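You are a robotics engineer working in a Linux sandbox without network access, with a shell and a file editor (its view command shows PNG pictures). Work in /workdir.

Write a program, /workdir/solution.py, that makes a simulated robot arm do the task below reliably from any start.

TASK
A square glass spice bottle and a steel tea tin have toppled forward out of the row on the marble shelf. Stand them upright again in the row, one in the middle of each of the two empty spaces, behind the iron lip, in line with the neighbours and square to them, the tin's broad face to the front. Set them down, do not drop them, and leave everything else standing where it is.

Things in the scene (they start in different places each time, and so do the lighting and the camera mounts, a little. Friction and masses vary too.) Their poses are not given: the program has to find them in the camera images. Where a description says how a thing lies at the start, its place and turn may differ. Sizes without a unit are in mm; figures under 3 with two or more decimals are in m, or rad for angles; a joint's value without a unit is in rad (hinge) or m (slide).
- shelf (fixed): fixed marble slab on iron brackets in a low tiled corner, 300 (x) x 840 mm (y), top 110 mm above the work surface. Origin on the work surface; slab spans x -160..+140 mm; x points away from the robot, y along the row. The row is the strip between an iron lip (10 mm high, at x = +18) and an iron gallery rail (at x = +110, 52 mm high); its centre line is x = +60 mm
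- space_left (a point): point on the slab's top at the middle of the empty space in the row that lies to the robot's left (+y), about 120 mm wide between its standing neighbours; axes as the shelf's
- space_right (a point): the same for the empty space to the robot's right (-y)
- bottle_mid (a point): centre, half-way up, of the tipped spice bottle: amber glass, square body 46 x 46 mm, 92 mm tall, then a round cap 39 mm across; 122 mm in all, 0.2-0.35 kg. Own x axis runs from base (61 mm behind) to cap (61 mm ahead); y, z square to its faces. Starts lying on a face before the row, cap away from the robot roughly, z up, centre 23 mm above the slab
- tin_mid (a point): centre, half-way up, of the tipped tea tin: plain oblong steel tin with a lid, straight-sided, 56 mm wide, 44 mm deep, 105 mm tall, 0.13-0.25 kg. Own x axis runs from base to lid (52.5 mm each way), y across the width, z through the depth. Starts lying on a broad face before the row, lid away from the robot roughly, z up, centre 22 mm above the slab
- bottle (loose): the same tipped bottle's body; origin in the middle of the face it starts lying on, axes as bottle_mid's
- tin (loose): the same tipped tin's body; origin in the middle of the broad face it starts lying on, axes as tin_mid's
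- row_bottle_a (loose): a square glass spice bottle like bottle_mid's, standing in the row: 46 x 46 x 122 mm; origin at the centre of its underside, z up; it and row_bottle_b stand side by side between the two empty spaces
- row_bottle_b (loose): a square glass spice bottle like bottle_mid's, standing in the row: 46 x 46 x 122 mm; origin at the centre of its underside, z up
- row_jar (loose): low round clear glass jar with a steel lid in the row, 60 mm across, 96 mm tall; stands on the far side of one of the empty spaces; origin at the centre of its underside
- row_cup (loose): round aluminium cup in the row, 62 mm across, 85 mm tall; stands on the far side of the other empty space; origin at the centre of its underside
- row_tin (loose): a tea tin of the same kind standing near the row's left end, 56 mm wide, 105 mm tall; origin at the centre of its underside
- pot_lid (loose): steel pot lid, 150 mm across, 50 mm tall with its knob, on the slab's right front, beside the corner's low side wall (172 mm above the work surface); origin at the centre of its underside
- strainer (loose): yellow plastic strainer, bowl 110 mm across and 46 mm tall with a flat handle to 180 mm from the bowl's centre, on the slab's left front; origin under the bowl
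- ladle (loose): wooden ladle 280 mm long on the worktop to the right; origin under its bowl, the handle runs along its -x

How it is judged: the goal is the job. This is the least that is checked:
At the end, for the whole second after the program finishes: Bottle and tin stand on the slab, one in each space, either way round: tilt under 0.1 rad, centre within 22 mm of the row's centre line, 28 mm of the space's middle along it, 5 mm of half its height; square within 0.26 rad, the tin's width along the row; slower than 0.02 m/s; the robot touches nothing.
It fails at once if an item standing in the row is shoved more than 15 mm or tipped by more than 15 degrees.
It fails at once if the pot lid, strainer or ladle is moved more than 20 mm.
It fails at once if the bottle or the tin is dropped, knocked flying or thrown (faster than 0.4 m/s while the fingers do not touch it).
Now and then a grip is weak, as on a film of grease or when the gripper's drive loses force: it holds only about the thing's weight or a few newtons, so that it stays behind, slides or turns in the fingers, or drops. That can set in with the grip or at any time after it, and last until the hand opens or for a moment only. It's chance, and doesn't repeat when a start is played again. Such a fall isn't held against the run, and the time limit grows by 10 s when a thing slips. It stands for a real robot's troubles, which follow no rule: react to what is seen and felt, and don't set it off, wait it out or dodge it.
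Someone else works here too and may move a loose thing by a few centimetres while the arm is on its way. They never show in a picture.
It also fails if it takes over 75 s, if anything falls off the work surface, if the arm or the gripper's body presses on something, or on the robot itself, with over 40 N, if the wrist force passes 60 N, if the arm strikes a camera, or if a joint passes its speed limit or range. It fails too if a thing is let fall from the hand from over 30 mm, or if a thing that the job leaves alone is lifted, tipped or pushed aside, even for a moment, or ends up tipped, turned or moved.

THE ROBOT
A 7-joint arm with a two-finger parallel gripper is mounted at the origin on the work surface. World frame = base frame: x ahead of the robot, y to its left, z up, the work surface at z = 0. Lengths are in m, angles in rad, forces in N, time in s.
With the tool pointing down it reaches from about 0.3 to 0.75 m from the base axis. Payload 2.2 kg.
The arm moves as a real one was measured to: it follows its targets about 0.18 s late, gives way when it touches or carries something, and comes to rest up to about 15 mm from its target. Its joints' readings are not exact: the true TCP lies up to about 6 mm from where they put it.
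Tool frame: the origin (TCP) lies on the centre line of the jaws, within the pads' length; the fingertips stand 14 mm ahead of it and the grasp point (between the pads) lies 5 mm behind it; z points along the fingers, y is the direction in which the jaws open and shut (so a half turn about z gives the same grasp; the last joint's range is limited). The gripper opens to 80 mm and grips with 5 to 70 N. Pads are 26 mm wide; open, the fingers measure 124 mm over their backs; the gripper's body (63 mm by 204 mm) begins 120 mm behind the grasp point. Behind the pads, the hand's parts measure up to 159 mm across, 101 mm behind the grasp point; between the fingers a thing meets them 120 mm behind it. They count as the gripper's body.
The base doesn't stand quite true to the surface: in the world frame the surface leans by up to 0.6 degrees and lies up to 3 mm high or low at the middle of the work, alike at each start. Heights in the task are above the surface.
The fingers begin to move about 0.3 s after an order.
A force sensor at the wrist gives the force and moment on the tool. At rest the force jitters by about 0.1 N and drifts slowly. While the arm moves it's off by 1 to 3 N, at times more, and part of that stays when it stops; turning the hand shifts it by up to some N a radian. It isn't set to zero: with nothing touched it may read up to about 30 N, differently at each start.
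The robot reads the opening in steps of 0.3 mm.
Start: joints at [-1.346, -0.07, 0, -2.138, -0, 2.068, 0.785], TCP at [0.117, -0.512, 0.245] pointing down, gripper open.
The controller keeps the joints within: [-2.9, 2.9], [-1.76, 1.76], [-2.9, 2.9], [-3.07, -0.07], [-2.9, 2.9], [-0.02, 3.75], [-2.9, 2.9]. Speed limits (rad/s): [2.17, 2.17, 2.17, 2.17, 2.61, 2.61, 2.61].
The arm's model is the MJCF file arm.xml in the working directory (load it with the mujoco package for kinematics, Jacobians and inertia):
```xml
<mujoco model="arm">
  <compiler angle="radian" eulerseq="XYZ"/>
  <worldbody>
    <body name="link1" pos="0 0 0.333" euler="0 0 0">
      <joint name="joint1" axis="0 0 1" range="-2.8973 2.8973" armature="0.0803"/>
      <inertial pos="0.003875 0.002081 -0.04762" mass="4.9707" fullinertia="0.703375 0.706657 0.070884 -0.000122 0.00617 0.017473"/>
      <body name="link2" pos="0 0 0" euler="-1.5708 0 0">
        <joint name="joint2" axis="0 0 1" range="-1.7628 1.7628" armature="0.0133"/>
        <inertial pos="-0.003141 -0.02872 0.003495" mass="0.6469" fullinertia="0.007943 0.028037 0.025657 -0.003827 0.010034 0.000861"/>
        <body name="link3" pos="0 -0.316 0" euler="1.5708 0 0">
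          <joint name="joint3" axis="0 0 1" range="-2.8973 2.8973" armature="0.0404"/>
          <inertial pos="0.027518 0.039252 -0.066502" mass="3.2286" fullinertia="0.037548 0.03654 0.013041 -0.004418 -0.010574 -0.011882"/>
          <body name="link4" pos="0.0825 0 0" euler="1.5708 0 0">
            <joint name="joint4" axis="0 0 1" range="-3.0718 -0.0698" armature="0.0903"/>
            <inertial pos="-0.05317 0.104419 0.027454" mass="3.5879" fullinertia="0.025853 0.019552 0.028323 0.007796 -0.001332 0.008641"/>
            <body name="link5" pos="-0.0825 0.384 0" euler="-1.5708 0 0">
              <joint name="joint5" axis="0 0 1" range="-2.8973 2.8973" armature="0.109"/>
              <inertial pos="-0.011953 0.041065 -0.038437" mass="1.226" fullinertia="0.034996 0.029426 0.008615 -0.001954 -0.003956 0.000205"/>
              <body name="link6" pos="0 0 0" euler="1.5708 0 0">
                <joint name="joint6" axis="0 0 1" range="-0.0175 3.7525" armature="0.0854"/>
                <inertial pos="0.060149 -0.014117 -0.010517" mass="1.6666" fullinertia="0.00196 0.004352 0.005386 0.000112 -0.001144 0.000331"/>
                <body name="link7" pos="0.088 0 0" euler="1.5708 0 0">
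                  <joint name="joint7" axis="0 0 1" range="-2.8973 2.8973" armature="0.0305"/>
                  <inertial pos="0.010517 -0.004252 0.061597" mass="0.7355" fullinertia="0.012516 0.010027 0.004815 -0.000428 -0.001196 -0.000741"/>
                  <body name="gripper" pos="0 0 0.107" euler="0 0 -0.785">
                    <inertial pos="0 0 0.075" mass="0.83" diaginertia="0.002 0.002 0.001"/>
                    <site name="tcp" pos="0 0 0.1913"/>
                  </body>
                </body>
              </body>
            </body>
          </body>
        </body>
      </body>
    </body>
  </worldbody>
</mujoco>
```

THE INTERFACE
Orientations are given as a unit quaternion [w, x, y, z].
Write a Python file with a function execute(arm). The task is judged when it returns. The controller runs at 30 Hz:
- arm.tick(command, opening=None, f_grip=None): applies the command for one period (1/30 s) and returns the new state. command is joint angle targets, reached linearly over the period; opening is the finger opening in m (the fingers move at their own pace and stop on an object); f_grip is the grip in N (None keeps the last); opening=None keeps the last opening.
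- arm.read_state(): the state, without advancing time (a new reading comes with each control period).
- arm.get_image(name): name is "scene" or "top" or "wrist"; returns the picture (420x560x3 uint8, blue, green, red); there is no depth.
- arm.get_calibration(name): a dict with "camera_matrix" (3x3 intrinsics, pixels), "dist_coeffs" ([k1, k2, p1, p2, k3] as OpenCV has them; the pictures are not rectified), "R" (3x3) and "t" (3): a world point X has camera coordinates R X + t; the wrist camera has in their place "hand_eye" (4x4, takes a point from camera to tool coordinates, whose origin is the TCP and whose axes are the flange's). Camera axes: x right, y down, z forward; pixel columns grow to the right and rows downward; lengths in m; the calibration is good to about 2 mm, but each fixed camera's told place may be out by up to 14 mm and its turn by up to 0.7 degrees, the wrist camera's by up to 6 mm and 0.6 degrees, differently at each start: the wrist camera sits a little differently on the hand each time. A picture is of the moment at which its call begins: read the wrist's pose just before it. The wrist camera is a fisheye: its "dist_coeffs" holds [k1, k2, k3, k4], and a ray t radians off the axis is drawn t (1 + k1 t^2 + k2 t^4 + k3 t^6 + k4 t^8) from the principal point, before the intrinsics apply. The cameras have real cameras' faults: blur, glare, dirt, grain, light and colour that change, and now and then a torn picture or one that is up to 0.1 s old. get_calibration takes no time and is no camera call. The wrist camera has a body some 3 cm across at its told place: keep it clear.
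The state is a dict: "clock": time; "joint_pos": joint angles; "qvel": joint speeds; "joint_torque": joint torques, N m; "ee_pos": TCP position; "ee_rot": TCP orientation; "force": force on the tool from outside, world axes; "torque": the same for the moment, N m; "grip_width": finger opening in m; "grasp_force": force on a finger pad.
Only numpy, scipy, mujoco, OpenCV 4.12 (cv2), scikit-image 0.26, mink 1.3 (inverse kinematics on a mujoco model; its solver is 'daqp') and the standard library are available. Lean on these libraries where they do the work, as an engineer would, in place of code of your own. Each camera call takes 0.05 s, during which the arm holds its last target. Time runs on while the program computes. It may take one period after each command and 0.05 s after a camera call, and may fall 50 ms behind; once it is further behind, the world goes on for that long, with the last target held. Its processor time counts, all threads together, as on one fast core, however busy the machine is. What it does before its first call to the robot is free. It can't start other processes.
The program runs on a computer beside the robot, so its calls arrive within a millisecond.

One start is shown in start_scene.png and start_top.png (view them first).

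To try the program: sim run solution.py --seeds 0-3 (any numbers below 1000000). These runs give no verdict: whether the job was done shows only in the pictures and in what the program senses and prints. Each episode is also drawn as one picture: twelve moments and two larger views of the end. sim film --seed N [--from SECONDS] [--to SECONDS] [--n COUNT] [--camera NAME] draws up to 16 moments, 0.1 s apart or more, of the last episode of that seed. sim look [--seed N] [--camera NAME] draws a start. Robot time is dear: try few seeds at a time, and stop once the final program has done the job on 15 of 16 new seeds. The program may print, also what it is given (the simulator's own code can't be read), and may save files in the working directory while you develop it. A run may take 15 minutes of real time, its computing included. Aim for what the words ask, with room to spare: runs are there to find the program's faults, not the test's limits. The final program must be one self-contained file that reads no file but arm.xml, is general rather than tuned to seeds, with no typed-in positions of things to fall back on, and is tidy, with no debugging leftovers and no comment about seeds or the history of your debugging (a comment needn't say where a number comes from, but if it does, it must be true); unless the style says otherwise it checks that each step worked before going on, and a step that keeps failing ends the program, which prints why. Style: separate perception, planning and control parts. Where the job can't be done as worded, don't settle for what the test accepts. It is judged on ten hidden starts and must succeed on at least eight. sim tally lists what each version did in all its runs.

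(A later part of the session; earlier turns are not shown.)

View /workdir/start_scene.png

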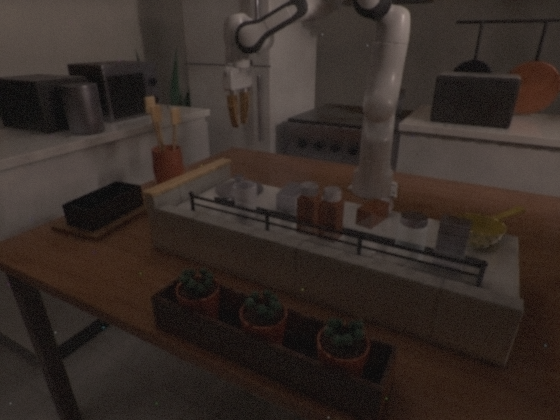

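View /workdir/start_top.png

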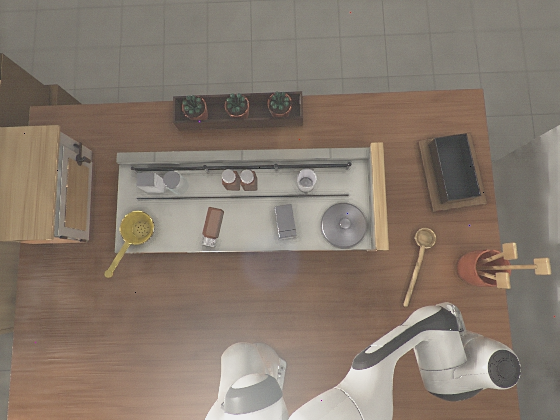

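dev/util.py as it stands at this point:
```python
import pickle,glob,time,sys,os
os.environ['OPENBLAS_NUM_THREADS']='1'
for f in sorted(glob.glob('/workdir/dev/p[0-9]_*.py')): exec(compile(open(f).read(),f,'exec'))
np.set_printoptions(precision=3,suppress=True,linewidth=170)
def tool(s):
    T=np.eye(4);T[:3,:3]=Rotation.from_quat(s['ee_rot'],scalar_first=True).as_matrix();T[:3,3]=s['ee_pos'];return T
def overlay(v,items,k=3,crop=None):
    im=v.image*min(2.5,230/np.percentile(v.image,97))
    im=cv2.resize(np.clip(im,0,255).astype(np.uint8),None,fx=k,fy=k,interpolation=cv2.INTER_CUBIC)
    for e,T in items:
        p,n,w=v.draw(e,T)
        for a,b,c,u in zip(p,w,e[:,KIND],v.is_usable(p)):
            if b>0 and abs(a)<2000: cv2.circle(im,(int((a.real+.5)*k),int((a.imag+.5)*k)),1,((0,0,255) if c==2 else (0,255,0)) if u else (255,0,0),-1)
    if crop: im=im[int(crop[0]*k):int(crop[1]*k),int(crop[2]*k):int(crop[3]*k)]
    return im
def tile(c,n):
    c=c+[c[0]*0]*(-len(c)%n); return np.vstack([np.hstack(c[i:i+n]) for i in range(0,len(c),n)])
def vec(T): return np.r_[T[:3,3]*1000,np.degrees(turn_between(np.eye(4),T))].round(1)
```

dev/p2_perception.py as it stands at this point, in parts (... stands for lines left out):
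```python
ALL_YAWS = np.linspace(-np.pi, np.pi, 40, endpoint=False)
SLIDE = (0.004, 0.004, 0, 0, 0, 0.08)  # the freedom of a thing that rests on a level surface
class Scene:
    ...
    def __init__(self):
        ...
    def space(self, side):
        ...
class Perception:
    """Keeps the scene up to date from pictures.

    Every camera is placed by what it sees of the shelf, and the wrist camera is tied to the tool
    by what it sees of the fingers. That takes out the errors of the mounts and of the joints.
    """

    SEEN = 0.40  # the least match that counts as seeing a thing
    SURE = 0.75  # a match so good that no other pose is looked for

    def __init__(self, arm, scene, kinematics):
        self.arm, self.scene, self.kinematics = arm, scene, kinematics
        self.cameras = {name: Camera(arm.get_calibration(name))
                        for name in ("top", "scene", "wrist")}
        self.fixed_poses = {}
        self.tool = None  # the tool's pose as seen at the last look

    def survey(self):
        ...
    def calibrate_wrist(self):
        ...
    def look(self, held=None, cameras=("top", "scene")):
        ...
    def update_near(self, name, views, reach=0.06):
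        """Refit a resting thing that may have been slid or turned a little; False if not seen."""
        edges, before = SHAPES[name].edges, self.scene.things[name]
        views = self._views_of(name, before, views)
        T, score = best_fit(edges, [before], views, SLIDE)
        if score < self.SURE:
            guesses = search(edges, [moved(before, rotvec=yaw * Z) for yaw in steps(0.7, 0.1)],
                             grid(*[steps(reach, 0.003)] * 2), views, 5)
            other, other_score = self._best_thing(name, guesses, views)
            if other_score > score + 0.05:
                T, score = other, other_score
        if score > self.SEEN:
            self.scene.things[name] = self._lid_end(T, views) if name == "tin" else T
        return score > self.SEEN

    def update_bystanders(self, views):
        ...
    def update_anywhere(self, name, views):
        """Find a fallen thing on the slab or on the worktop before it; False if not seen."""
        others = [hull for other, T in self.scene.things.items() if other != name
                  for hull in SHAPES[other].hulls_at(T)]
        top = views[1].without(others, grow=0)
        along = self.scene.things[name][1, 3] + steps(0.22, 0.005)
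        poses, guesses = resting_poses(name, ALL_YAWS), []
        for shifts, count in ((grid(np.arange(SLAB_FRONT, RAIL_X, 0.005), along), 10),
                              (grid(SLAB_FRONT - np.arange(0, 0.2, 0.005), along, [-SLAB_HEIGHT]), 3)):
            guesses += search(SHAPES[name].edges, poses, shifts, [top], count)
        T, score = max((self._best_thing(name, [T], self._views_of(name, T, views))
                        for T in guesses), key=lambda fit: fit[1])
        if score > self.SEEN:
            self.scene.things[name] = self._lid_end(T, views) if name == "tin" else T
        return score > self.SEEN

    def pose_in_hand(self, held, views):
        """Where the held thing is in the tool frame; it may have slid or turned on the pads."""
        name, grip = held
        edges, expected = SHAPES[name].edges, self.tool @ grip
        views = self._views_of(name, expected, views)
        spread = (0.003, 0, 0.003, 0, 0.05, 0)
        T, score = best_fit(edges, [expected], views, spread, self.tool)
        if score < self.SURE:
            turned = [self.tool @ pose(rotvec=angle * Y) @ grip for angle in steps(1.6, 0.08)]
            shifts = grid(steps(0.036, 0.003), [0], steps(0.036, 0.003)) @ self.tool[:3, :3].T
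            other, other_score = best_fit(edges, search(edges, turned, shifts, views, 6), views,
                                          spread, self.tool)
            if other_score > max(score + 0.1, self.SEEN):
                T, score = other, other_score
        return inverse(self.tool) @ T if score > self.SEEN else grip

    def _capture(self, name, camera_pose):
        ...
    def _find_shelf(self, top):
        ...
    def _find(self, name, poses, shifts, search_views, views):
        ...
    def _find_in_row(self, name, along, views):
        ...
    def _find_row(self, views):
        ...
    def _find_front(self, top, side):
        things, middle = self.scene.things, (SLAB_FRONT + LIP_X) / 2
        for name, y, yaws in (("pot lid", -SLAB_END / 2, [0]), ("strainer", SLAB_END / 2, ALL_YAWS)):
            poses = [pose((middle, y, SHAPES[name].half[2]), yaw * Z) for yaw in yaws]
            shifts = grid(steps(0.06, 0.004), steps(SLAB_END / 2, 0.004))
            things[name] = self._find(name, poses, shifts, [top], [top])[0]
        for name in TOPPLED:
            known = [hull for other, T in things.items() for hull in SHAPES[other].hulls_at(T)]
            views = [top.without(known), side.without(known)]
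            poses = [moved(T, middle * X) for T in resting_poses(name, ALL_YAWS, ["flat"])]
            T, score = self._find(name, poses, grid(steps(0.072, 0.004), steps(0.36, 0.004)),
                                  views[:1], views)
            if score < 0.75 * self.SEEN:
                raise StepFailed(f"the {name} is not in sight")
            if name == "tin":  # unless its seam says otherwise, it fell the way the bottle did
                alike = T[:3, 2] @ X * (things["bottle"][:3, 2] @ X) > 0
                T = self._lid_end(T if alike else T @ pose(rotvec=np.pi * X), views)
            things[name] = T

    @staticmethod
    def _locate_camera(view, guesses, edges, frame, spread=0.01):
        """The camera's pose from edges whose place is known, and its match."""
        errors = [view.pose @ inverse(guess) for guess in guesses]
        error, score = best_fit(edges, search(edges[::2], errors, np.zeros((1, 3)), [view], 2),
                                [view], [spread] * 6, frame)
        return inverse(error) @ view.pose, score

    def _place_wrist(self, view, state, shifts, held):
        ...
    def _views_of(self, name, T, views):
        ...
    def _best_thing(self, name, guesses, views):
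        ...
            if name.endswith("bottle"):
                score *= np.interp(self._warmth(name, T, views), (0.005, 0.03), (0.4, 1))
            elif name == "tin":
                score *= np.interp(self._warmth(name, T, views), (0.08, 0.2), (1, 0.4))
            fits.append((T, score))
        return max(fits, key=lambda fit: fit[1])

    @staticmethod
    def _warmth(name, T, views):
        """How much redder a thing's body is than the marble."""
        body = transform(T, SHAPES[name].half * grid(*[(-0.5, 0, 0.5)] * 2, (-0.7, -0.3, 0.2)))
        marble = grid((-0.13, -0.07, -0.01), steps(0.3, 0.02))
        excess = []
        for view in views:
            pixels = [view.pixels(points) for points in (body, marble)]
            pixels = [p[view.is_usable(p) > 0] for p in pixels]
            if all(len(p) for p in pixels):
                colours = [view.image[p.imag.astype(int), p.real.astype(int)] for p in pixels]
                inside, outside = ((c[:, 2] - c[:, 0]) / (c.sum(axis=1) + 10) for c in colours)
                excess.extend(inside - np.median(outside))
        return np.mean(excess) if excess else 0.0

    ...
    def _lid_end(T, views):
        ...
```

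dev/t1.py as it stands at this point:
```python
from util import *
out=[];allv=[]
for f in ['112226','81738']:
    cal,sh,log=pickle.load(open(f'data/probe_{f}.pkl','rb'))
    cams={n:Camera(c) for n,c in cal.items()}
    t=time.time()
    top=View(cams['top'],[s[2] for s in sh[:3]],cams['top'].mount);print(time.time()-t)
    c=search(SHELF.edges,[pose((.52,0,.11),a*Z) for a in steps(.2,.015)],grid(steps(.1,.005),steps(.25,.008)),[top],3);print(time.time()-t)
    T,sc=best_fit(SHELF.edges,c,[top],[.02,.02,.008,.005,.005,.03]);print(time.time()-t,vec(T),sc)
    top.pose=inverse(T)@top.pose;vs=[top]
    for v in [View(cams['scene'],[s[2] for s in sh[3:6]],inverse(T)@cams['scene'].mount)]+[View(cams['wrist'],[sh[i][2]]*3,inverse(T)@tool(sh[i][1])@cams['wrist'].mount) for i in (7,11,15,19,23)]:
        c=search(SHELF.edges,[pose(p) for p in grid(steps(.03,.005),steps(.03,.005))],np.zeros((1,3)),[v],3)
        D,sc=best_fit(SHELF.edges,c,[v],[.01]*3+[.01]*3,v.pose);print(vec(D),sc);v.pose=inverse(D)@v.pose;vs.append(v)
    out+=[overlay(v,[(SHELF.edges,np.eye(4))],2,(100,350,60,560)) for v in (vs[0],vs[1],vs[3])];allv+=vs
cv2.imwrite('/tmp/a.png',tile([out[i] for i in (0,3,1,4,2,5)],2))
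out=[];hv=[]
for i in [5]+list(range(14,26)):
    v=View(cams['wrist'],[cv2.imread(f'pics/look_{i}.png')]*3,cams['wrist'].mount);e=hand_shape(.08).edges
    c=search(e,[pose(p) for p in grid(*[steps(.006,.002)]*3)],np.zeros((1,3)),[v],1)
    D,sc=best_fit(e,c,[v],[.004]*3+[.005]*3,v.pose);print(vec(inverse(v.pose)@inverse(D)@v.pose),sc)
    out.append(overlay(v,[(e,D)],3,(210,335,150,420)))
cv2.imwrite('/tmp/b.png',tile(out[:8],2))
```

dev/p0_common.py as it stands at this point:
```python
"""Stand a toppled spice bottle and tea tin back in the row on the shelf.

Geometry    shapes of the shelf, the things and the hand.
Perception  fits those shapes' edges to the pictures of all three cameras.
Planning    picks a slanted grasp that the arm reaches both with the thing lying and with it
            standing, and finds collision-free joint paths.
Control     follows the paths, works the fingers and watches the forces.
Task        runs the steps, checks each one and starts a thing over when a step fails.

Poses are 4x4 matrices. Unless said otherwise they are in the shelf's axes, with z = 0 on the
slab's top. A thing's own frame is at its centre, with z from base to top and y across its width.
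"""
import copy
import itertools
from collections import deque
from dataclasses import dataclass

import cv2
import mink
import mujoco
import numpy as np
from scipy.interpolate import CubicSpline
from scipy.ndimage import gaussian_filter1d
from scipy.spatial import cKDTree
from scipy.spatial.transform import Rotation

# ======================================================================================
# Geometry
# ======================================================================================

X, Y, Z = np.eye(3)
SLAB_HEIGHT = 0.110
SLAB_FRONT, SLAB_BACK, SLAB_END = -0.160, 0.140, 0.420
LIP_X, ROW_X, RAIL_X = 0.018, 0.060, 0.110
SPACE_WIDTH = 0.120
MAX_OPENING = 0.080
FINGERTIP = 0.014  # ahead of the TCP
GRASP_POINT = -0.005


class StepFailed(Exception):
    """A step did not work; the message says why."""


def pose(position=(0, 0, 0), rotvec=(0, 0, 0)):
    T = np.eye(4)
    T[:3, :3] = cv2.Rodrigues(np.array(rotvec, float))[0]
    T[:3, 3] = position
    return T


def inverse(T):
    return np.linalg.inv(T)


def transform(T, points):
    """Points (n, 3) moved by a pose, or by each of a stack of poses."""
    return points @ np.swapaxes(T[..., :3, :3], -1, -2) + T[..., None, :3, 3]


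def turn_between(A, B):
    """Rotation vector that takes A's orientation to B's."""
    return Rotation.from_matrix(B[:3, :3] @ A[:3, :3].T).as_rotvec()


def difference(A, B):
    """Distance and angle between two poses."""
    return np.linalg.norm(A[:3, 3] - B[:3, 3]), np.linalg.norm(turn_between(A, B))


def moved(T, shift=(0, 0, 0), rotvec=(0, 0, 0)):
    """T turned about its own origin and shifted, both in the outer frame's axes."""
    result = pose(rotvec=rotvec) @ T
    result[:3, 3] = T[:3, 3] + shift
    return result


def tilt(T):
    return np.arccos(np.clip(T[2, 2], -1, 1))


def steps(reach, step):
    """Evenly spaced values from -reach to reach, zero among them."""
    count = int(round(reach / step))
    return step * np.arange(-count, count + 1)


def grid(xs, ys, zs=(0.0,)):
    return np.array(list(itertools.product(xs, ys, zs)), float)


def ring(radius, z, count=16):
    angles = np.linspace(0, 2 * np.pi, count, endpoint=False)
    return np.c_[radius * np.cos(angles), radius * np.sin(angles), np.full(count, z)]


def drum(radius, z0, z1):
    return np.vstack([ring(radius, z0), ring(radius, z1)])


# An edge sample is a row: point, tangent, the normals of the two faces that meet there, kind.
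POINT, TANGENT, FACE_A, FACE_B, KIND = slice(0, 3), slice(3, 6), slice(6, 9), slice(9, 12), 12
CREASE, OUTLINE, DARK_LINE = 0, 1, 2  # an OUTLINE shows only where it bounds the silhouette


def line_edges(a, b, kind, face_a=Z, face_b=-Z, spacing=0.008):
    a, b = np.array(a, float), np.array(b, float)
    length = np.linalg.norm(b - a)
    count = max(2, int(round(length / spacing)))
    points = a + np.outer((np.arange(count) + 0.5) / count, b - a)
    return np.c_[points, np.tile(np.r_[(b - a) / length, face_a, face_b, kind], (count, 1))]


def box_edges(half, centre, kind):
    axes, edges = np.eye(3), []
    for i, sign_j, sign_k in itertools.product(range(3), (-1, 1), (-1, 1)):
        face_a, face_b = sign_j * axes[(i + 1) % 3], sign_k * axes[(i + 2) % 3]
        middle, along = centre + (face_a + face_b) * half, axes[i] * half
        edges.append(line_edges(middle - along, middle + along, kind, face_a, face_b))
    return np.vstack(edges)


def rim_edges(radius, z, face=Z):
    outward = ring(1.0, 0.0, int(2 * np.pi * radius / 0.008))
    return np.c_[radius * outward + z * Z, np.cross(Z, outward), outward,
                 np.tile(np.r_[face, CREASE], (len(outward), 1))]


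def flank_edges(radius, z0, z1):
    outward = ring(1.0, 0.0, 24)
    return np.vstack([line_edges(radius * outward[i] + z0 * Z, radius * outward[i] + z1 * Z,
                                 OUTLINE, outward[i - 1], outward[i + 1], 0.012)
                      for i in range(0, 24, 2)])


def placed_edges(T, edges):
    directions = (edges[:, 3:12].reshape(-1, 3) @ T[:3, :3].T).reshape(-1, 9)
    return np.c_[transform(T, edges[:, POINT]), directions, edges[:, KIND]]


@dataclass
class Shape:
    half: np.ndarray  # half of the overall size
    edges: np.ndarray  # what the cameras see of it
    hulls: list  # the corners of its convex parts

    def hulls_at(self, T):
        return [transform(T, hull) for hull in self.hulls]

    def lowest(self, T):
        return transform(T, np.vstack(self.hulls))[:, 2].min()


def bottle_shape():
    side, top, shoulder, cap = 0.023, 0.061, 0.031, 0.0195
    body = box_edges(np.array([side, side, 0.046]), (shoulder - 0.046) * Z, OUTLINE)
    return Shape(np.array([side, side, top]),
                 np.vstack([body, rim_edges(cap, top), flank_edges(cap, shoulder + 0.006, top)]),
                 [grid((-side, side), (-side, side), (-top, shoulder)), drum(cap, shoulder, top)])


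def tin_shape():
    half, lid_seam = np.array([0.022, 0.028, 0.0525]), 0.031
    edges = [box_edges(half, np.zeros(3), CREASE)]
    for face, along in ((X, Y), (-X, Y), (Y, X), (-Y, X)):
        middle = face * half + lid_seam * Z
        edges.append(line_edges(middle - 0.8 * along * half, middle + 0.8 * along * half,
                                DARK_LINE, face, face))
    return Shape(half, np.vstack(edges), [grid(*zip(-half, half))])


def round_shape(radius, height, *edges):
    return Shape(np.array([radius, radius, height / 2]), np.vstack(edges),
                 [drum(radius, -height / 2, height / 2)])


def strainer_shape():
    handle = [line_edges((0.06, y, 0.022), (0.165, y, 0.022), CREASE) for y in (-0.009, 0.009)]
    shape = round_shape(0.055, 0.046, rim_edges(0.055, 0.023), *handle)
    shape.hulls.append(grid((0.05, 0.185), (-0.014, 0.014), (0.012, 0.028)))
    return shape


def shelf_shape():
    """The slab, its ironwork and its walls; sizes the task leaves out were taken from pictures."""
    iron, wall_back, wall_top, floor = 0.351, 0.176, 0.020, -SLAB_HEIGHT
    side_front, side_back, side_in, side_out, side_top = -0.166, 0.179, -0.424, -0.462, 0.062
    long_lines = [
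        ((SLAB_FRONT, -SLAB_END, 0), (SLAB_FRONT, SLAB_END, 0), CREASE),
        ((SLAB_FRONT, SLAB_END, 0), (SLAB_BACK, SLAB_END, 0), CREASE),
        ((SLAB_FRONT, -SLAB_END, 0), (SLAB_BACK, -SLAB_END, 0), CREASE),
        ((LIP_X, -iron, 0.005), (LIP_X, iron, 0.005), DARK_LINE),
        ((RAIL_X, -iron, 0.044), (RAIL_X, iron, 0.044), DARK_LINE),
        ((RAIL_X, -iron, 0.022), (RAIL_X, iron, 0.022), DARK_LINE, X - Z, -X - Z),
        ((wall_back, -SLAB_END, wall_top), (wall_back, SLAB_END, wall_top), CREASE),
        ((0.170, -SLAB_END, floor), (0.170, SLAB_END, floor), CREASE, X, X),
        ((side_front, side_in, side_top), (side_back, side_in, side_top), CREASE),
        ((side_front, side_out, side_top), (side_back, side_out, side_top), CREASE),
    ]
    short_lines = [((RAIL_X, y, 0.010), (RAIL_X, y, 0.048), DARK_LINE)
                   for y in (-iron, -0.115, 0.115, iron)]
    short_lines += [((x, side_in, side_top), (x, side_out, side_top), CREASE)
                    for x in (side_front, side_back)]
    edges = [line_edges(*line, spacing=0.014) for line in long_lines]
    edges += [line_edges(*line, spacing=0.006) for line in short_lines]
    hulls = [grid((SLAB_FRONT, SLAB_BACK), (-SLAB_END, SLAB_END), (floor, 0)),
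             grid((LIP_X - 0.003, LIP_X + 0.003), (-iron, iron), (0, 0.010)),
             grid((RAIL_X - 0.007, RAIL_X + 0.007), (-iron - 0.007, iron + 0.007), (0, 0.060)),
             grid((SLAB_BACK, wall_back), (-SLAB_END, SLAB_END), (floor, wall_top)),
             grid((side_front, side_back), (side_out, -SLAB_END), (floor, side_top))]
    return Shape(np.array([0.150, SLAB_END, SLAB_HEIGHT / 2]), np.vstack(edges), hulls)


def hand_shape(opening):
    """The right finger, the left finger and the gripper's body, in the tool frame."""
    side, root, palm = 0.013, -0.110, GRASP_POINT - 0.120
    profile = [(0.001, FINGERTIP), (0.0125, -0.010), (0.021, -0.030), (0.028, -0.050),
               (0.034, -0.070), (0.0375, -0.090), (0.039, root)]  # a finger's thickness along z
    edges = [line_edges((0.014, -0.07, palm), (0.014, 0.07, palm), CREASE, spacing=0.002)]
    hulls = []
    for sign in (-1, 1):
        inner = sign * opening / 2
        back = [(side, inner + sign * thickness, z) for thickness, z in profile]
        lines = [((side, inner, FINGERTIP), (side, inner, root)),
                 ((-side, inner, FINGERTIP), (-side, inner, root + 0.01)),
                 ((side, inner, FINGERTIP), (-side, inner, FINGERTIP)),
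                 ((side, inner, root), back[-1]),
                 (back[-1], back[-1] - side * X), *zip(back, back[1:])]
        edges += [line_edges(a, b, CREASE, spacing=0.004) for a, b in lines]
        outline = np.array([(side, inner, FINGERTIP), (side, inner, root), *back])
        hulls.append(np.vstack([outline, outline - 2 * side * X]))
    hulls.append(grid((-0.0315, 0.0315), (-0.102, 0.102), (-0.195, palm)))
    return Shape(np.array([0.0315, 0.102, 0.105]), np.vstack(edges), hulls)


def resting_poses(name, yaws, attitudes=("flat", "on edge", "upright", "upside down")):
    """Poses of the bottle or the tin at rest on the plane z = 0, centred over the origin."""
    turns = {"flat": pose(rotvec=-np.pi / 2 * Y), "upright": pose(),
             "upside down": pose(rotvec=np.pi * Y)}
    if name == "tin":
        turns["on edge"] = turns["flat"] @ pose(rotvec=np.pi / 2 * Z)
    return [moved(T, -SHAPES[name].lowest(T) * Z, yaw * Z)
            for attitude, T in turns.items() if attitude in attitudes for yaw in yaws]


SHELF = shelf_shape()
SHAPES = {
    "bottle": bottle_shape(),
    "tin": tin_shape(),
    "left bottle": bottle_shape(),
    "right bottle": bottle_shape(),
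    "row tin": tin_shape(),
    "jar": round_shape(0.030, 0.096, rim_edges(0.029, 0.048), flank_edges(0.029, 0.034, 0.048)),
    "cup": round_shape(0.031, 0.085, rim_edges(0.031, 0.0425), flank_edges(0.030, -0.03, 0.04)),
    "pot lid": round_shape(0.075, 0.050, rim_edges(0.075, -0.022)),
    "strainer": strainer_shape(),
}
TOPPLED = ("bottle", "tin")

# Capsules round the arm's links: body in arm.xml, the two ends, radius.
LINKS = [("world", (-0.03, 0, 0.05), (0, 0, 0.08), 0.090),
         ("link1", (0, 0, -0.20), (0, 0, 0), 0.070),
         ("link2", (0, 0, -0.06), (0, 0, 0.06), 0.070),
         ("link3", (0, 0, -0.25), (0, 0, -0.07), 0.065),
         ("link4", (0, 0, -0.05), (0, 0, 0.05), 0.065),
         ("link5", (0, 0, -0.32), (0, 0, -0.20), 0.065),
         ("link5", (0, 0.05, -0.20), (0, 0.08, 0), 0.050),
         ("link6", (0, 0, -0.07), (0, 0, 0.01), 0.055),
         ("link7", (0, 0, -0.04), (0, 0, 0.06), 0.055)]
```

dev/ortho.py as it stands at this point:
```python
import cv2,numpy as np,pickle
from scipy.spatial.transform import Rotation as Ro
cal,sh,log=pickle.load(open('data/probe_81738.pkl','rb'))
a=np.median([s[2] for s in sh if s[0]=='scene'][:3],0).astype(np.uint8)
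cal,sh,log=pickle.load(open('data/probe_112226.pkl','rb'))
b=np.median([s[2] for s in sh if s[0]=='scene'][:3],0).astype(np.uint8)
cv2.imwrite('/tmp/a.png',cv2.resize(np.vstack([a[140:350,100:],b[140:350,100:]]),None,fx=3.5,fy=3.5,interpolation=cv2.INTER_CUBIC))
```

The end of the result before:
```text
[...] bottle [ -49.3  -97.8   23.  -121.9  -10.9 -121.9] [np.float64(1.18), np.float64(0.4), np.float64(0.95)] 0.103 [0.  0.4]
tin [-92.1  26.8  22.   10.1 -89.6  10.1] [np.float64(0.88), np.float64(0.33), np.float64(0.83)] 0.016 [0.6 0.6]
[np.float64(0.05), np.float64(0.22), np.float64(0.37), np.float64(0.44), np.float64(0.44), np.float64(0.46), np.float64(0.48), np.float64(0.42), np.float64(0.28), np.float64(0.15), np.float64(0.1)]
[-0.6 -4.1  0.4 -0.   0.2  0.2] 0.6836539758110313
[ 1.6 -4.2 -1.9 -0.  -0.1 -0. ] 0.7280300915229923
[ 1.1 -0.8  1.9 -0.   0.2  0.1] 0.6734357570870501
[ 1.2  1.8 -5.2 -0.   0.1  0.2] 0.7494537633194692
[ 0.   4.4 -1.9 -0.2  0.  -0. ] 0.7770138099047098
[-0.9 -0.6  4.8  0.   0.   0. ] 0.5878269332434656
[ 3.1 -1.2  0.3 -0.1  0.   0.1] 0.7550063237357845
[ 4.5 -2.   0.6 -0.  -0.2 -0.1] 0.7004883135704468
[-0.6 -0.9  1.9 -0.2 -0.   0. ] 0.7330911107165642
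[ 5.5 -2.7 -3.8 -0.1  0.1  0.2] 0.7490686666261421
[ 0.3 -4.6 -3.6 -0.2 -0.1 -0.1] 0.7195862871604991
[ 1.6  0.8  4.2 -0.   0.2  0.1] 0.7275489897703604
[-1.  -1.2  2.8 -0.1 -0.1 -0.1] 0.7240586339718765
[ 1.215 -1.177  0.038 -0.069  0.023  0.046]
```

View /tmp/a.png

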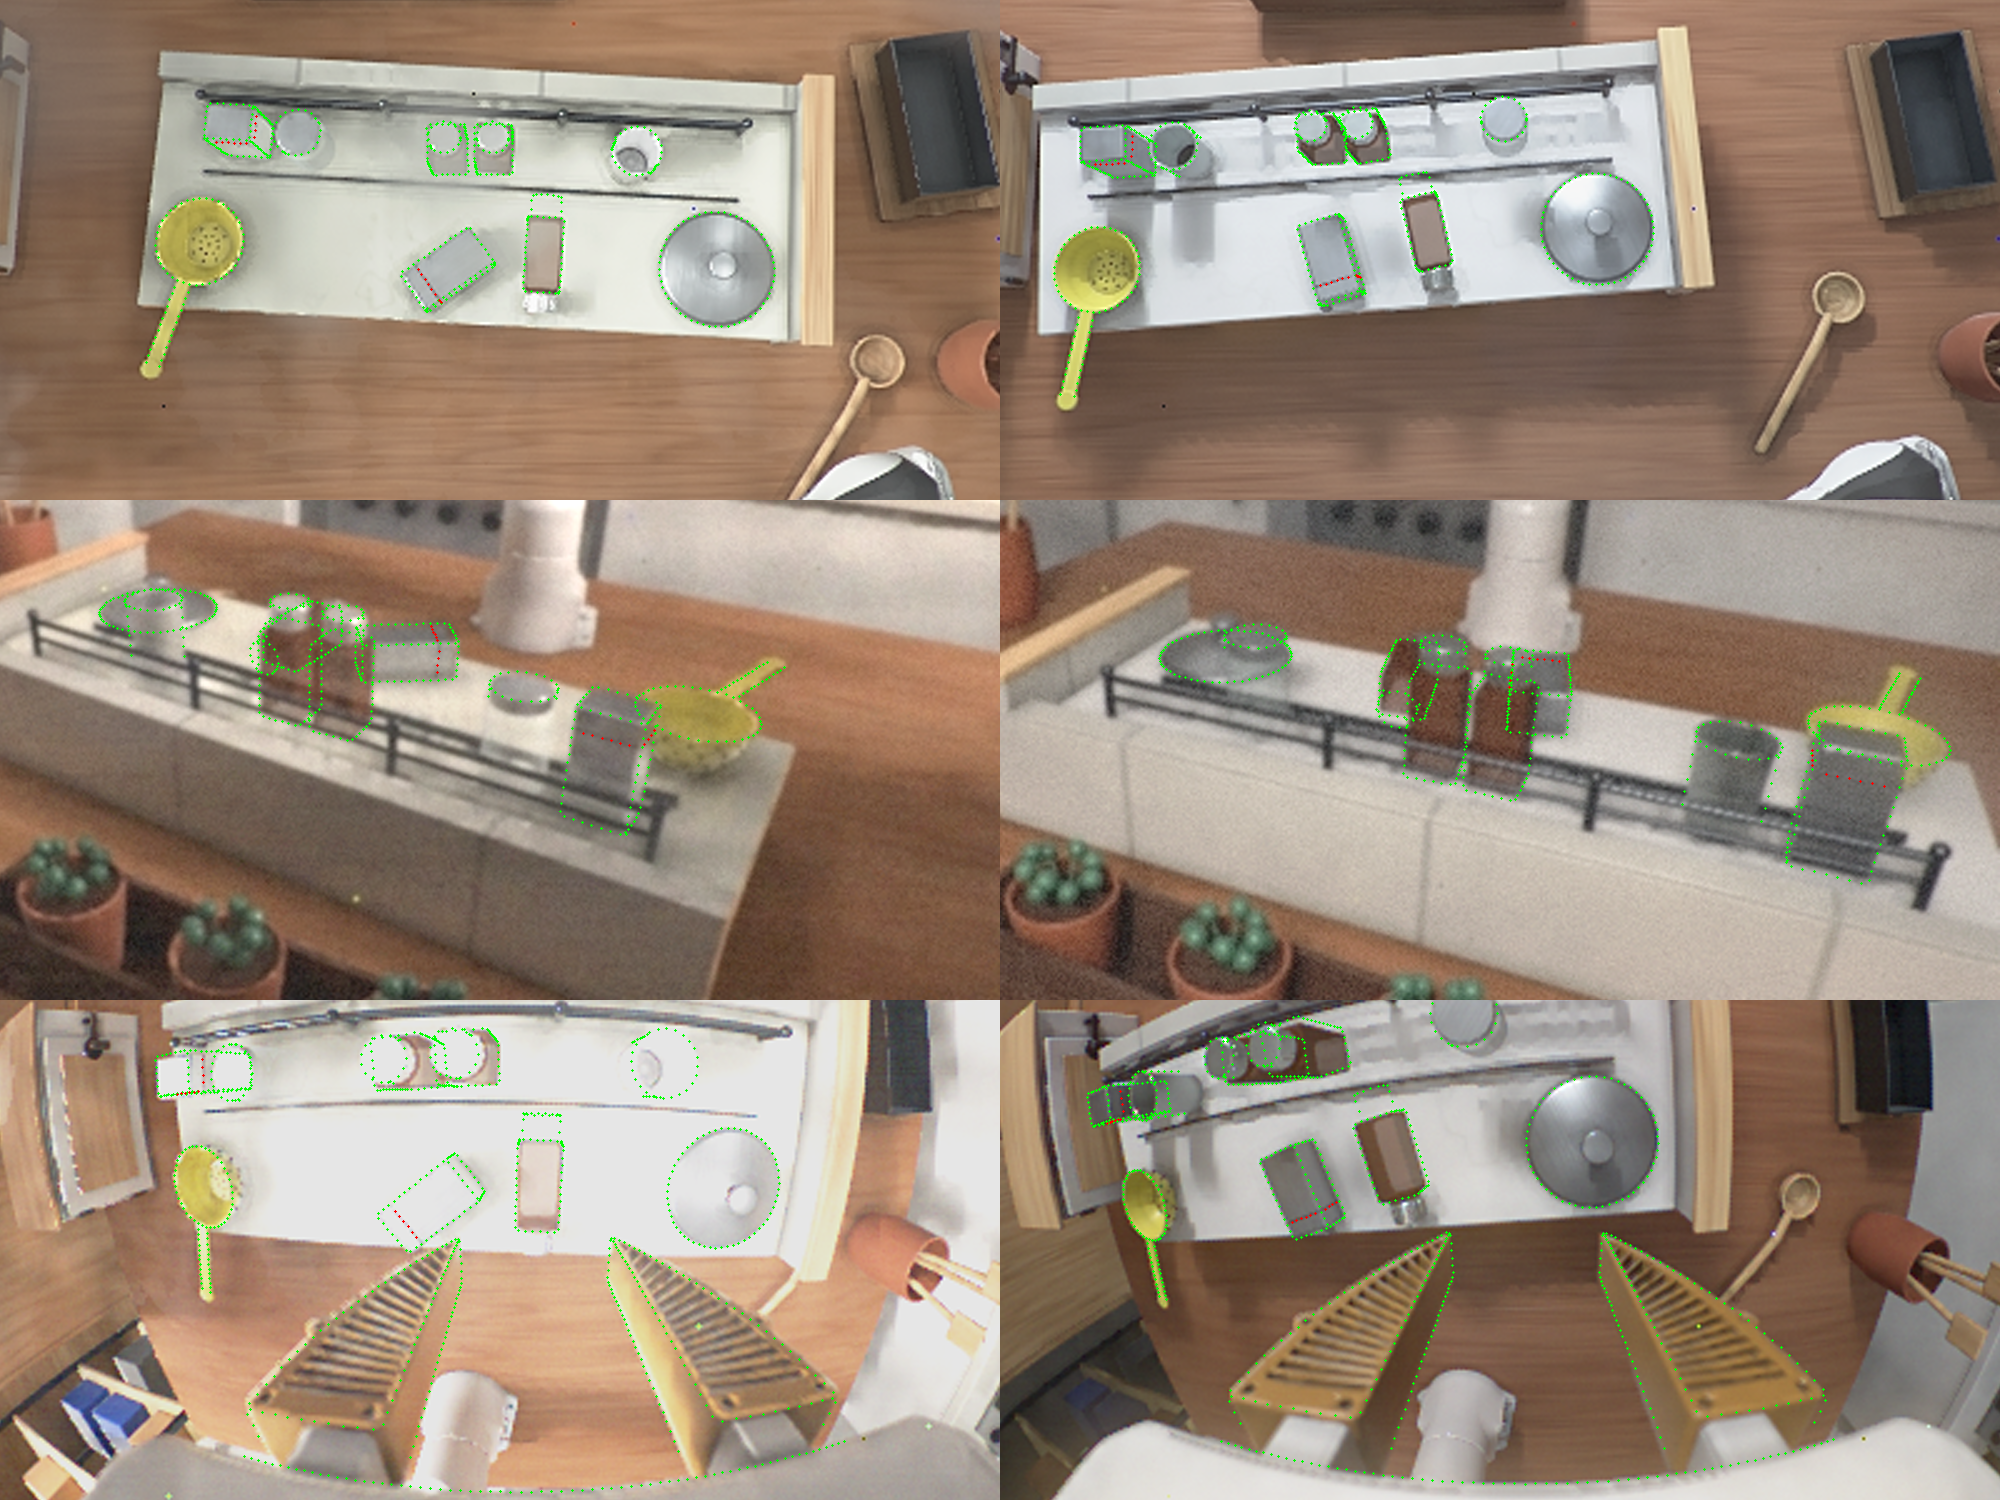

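```bash
cd /workdir; python3 - <<'E'
s=open('dev/p2_perception.py').read()
a=s.index('    @staticmethod\n    def _lid_end')
s=s[:a]+'''    def _right_way_round(self, name, T, views, keep=0.0):
        """T, or T end for end if the signs of a cap or lid there are stronger by over `keep`."""
        other = end_for_end(name, T)
        sign = self._cap_sign if name == "bottle" else self._lid_sign
        return other if sign(other, views) > sign(T, views) + keep else T

    @staticmethod
    def _lid_sign(T, views):
        """The lid's seam is a dark line."""
        edges = SHAPES["tin"].edges
        return match(edges[edges[:, KIND] == DARK_LINE], T, views)

    @staticmethod
    def _cap_sign(T, views):
        """The shiny cap is streaked, where bare marble is plain."""
        core = np.vstack([ring(radius, z, 8) for radius in (0.007, 0.015)
                          for z in (0.044, 0.050, 0.056)])
        spreads = []
        for view in views:
            view = view.without([SHELF.hulls[1], SHAPES["bottle"].hulls_at(T)[0]])
            pixels = view.pixels(transform(T, core))
            pixels = pixels[view.is_usable(pixels) > 0]
            if len(pixels) > len(core) / 3:
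                grey = view.colours(pixels).mean(axis=1)
                spreads.append(grey.std() / (grey.mean() + 10))
        return 0.5 * np.log(np.mean(spreads) + 0.01 if spreads else 0.05)
'''
s=s.replace('''                colours = [view.image[p.imag.astype(int), p.real.astype(int)] for p in pixels]
''','''                colours = [view.colours(p) for p in pixels]
''')
s=s.replace('''            if name == "tin":  # unless its seam says otherwise, it fell the way the bottle did
                alike = T[:3, 2] @ X * (things["bottle"][:3, 2] @ X) > 0
                T = self._lid_end(T if alike else T @ pose(rotvec=np.pi * X), views)
            things[name] = T
''','''            if T[0, 2] > 0:  # in doubt, a thing that fell out of the row has its base towards it
                T = end_for_end(name, T)
            things[name] = self._right_way_round(name, T, views[:1], self.CLEARLY)
''')
s=s.replace('''                T, score = other, other_score
        if score > self.SEEN:
            self.scene.things[name] = self._lid_end(T, views) if name == "tin" else T''','''                T, score = other, other_score
        if score > self.SEEN:
            self.scene.things[name] = T''')
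s=s.replace('''self._lid_end(T, views) if name == "tin" else T''','self._right_way_round(name, T, views)')
s=s.replace('''is looked for
''','''is looked for
    CLEARLY = 0.25  # the lead by which one end must look more like the top to change a belief
''')
open('dev/p2_perception.py','w').write(s)
s=open('dev/p1_view.py').read()
s=s.replace('''    def draw(''','''    def colours(self, pixels):
        return self.image[pixels.imag.round().astype(int), pixels.real.round().astype(int)]

    def draw(''')
open('dev/p1_view.py','w').write(s)
s=open('dev/p0_common.py').read()
s=s.replace('''SHELF = ''','''def end_for_end(name, T):
    """The pose with the same square body, but with base and top swapped."""
    middle = SHAPES[name].hulls[0].mean(axis=0)
    return T @ pose(2 * middle, np.pi * X)


SHELF = ''')
open('dev/p0_common.py','w').write(s)
E
mkdir -p data/look; for s in $(seq 2 25); do for c in top scene; do cp $(sim look --seed $s --camera $c | cut -d' ' -f2) data/look/${c}_$s.png; done; done
cat > dev/t4.py <<'E'
from util import *
class Fake:
    def __init__(s,cal,ims): s.cal=cal;s.ims=ims
    def get_calibration(s,n): return s.cal[n]
    def get_image(s,n): return s.ims[n]
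out=[];scenes=[]
c=[pickle.load(open(f'data/probe_{f}.pkl','rb'))[0] for f in ['112226','81738']]
cal={n:{k:(c[0][n][k]+c[1][n][k])/2 for k in c[0][n]} for n in c[0]}
for n in('top','scene'): cal[n]['R']=Rotation.from_matrix(cal[n]['R']).as_matrix()
for i in range(2,26):
    S=Scene();P=Perception(Fake(cal,{n:cv2.imread(f'data/look/{n}_{i}.png') for n in('top','scene')}),S,None)
    P.survey();scenes.append((S.things,S.base))
    V=[P._capture(n,P.fixed_poses[n]) for n in('top','scene')];t=S.things
    print(i,vec(inverse(S.base))[[0,1,5]],np.array([match(SHELF.edges,pose(),[v]) for v in V]).round(2),np.array([match(SHAPES[n].edges,T,V[:1]) for n,T in t.items()]).round(1),np.round(sorted(t[n][1,3]*1000 for n in('jar','cup','left bottle','right bottle'))),
      np.array([f(t[n],V[:1])-f(end_for_end(n,t[n]),V[:1]) for n,f in(('bottle',P._cap_sign),('tin',P._lid_sign))]).round(2),[(round(t[n][0,3]*1000),round(t[n][1,3]*1000),round(np.degrees(np.arctan2(-t[n][1,2],-t[n][0,2])))) for n in TOPPLED])
    p=V[0].pixels(np.zeros((1,3)))[0];x,y=int(p.real),int(p.imag)
    out+=[overlay(V[0],[(SHAPES[n].edges,T) for n,T in t.items()],2,(y-50,y+62,x-125,x+120))]
cv2.imwrite('/tmp/a.png',tile(out,4));pickle.dump(scenes,open('data/scenes.pkl','wb'))
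E
python3 dev/t4.py
```

View /tmp/a.png

```text
2 [570.3  32.9  -4.9] [1.16 0.6 ] [0.9 0.8 0.7 0.7 0.6 1.1 1.1 1.2 0.7] [-216.  -33.   25.  210.] [0.68 0.88] [(-82, -132, -45), (-82, 58, -25)]
3 [572.8  21.   -1.6] [1.24 0.68] [0.8 0.8 0.9 0.7 0.6 1.3 1.1 1.2 0.9] [-212.  -30.   30.  211.] [1.06 1.07] [(-80, -95, -23), (-80, -2, -11)]
4 [591.6  59.8  -4.5] [1.2  0.67] [0.8 0.9 0.6 0.9 0.6 1.3 1.1 1.2 0.8] [-213.  -32.   31.  217.] [0.91 0.96] [(-84, -83, -17), (-78, 197, -1)]
5 [572.7  33.   -1.9] [1.16 0.78] [1.  0.9 1.  0.9 0.8 1.1 1.3 1.  0.9] [-215.  -31.   29.  214.] [1.4  1.16] [(-101, 108, -19), (-77, -38, -2)]
6 [590.6  73.8  -2.4] [1.19 0.77] [0.8 0.8 0.8 0.8 0.6 1.2 1.1 1.1 0.8] [-216.  -29.   30.  204.] [0.87 0.95] [(-86, 49, -10), (-75, -98, 29)]
7 [588.6  36.5  -4.2] [1.22 0.28] [0.7 0.9 0.6 1.  0.6 1.4 1.  1.1 0.8] [-213.  -29.   31.  209.] [0.85 1.14] [(-82, -55, 8), (-82, 105, -11)]
8 [580.4 100.8  -0.8] [1.16 0.31] [0.8 0.8 0.7 1.  0.7 1.  1.  1.1 0.7] [-217.  -32.   28.  210.] [0.53 1.18] [(-81, 97, 3), (-84, -57, -9)]
9 [613.8  -3.3   2.5] [1.13 0.71] [0.8 0.9 0.7 0.5 0.7 0.9 1.1 1.  0.6] [-212.  -32.   29.  214.] [0.05 1.01] [(-83, 132, 18), (-97, -118, -18)]
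10 [618.3 -31.5  -5.1] [1.21 0.65] [0.8 0.9 0.7 1.  0.6 1.3 1.2 1.1 0.8] [-218.  -35.   26.  207.] [1.06 1.04] [(-79, -80, 17), (-78, 137, -13)]
11 [614.2 -45.7  -3.3] [1.21 0.68] [0.7 0.9 0.5 0.7 0.6 1.1 1.2 1.  0.8] [-216.  -28.   27.  210.] [1.21 1.63] [(-88, 112, -38), (-70, -69, 7)]
12 [612.4 104.1  -3.8] [1.16 0.72] [0.7 0.7 0.9 0.7 0.8 1.1 1.3 1.1 0.7] [-215.  -28.   28.  213.] [0.74 0.98] [(-79, -56, -29), (-78, 168, 9)]
13 [583.3  -0.2  -2. ] [1.16 0.65] [0.9 0.7 1.3 0.7 0.7 1.1 0.9 1.2 0.9] [-219.  -30.   29.  214.] [0.93 1.03] [(-74, -152, -45), (-88, 15, 11)]
14 [558.7  95.8   0.3] [1.2  0.76] [1.  1.  0.8 0.8 0.7 1.2 1.3 1.  0.9] [-216.  -28.   28.  212.] [0.11 0.82] [(-87, 106, 10), (-75, -152, -19)]
15 [555.  -15.2  -4.8] [1.23 0.73] [1.  0.8 1.  0.7 0.8 1.2 1.3 1.1 1. ] [-216.  -31.   26.  212.] [0.77 0.85] [(-79, 94, 13), (-77, -54, 25)]
16 [560.5 -50.8  -0.3] [1.18 0.62] [1.  0.8 0.9 0.8 0.7 1.1 1.2 1.1 0.7] [-209.  -30.   32.  210.] [0.7 1. ] [(-99, -103, 16), (-77, 118, -7)]
17 [642.2   5.1  -2.9] [1.2  0.75] [0.8 0.9 0.9 0.9 0.6 1.3 0.9 1.2 0.8] [-215.  -33.   29.  209.] [ 1.01 -0.08] [(-84, 26, 7), (-81, -149, 2)]
18 [631.3 -63.5  -5.1] [1.19 0.59] [0.8 0.8 0.6 0.5 0.7 1.2 1.2 1.  0.8] [-207.  -30.   30.  214.] [1.2  1.38] [(-79, 12, -1), (-71, -131, 9)]
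19 [548.  -49.   -3.9] [1.22 0.73] [0.9 0.9 1.  0.9 0.8 1.3 1.3 1.1 0.9] [-212.  -31.   28.  212.] [1.06 1.34] [(-81, 151, -8), (-71, -123, 8)]
20 [564.7   8.2  -0.9] [1.27 0.56] [0.6 0.7 0.8 0.7 0.6 1.3 1.1 1.1 0.8] [-216.  -35.   25.  208.] [ 1.27 -0.01] [(-85, 67, 32), (-134, -69, 89)]
21 [577.5 -25.7  -2.9] [1.22 0.53] [0.8 0.8 1.1 0.9 0.8 1.4 1.3 1.1 0.8] [-213.  -31.   27.  212.] [ 1.32 -0.08] [(-89, 132, -18), (-77, -96, 3)]
22 [517.6  15.5   0.7] [1.2 0.7] [0.8 0.8 0.9 0.9 0.6 1.3 1.2 1.2 1. ] [-208.  -31.   29.  207.] [1.36 0.7 ] [(-82, 158, 30), (-76, -91, -20)]
23 [624.1 -16.8  -5. ] [1.21 0.65] [0.9 0.9 1.1 0.8 0.7 1.3 1.3 1.2 0.7] [-214.  -33.   25.  207.] [0.97 0.9 ] [(-77, -84, -9), (-69, 83, 0)]
24 [ 560.7 -114.9   -2.3] [1.24 0.73] [0.8 0.8 0.7 0.8 0.8 1.3 1.3 1.2 1. ] [-213.  -31.   29.  213.] [1.01 1.  ] [(-80, -191, -16), (-78, 3, -12)]
25 [595.  -79.3  -0.2] [1.16 0.52] [1.  0.8 0.9 0.8 0.7 1.  1.3 1.1 0.9] [-215.  -28.   27.  215.] [0.72 0.79] [(-84, -114, 1), (-80, 32, 28)]
```

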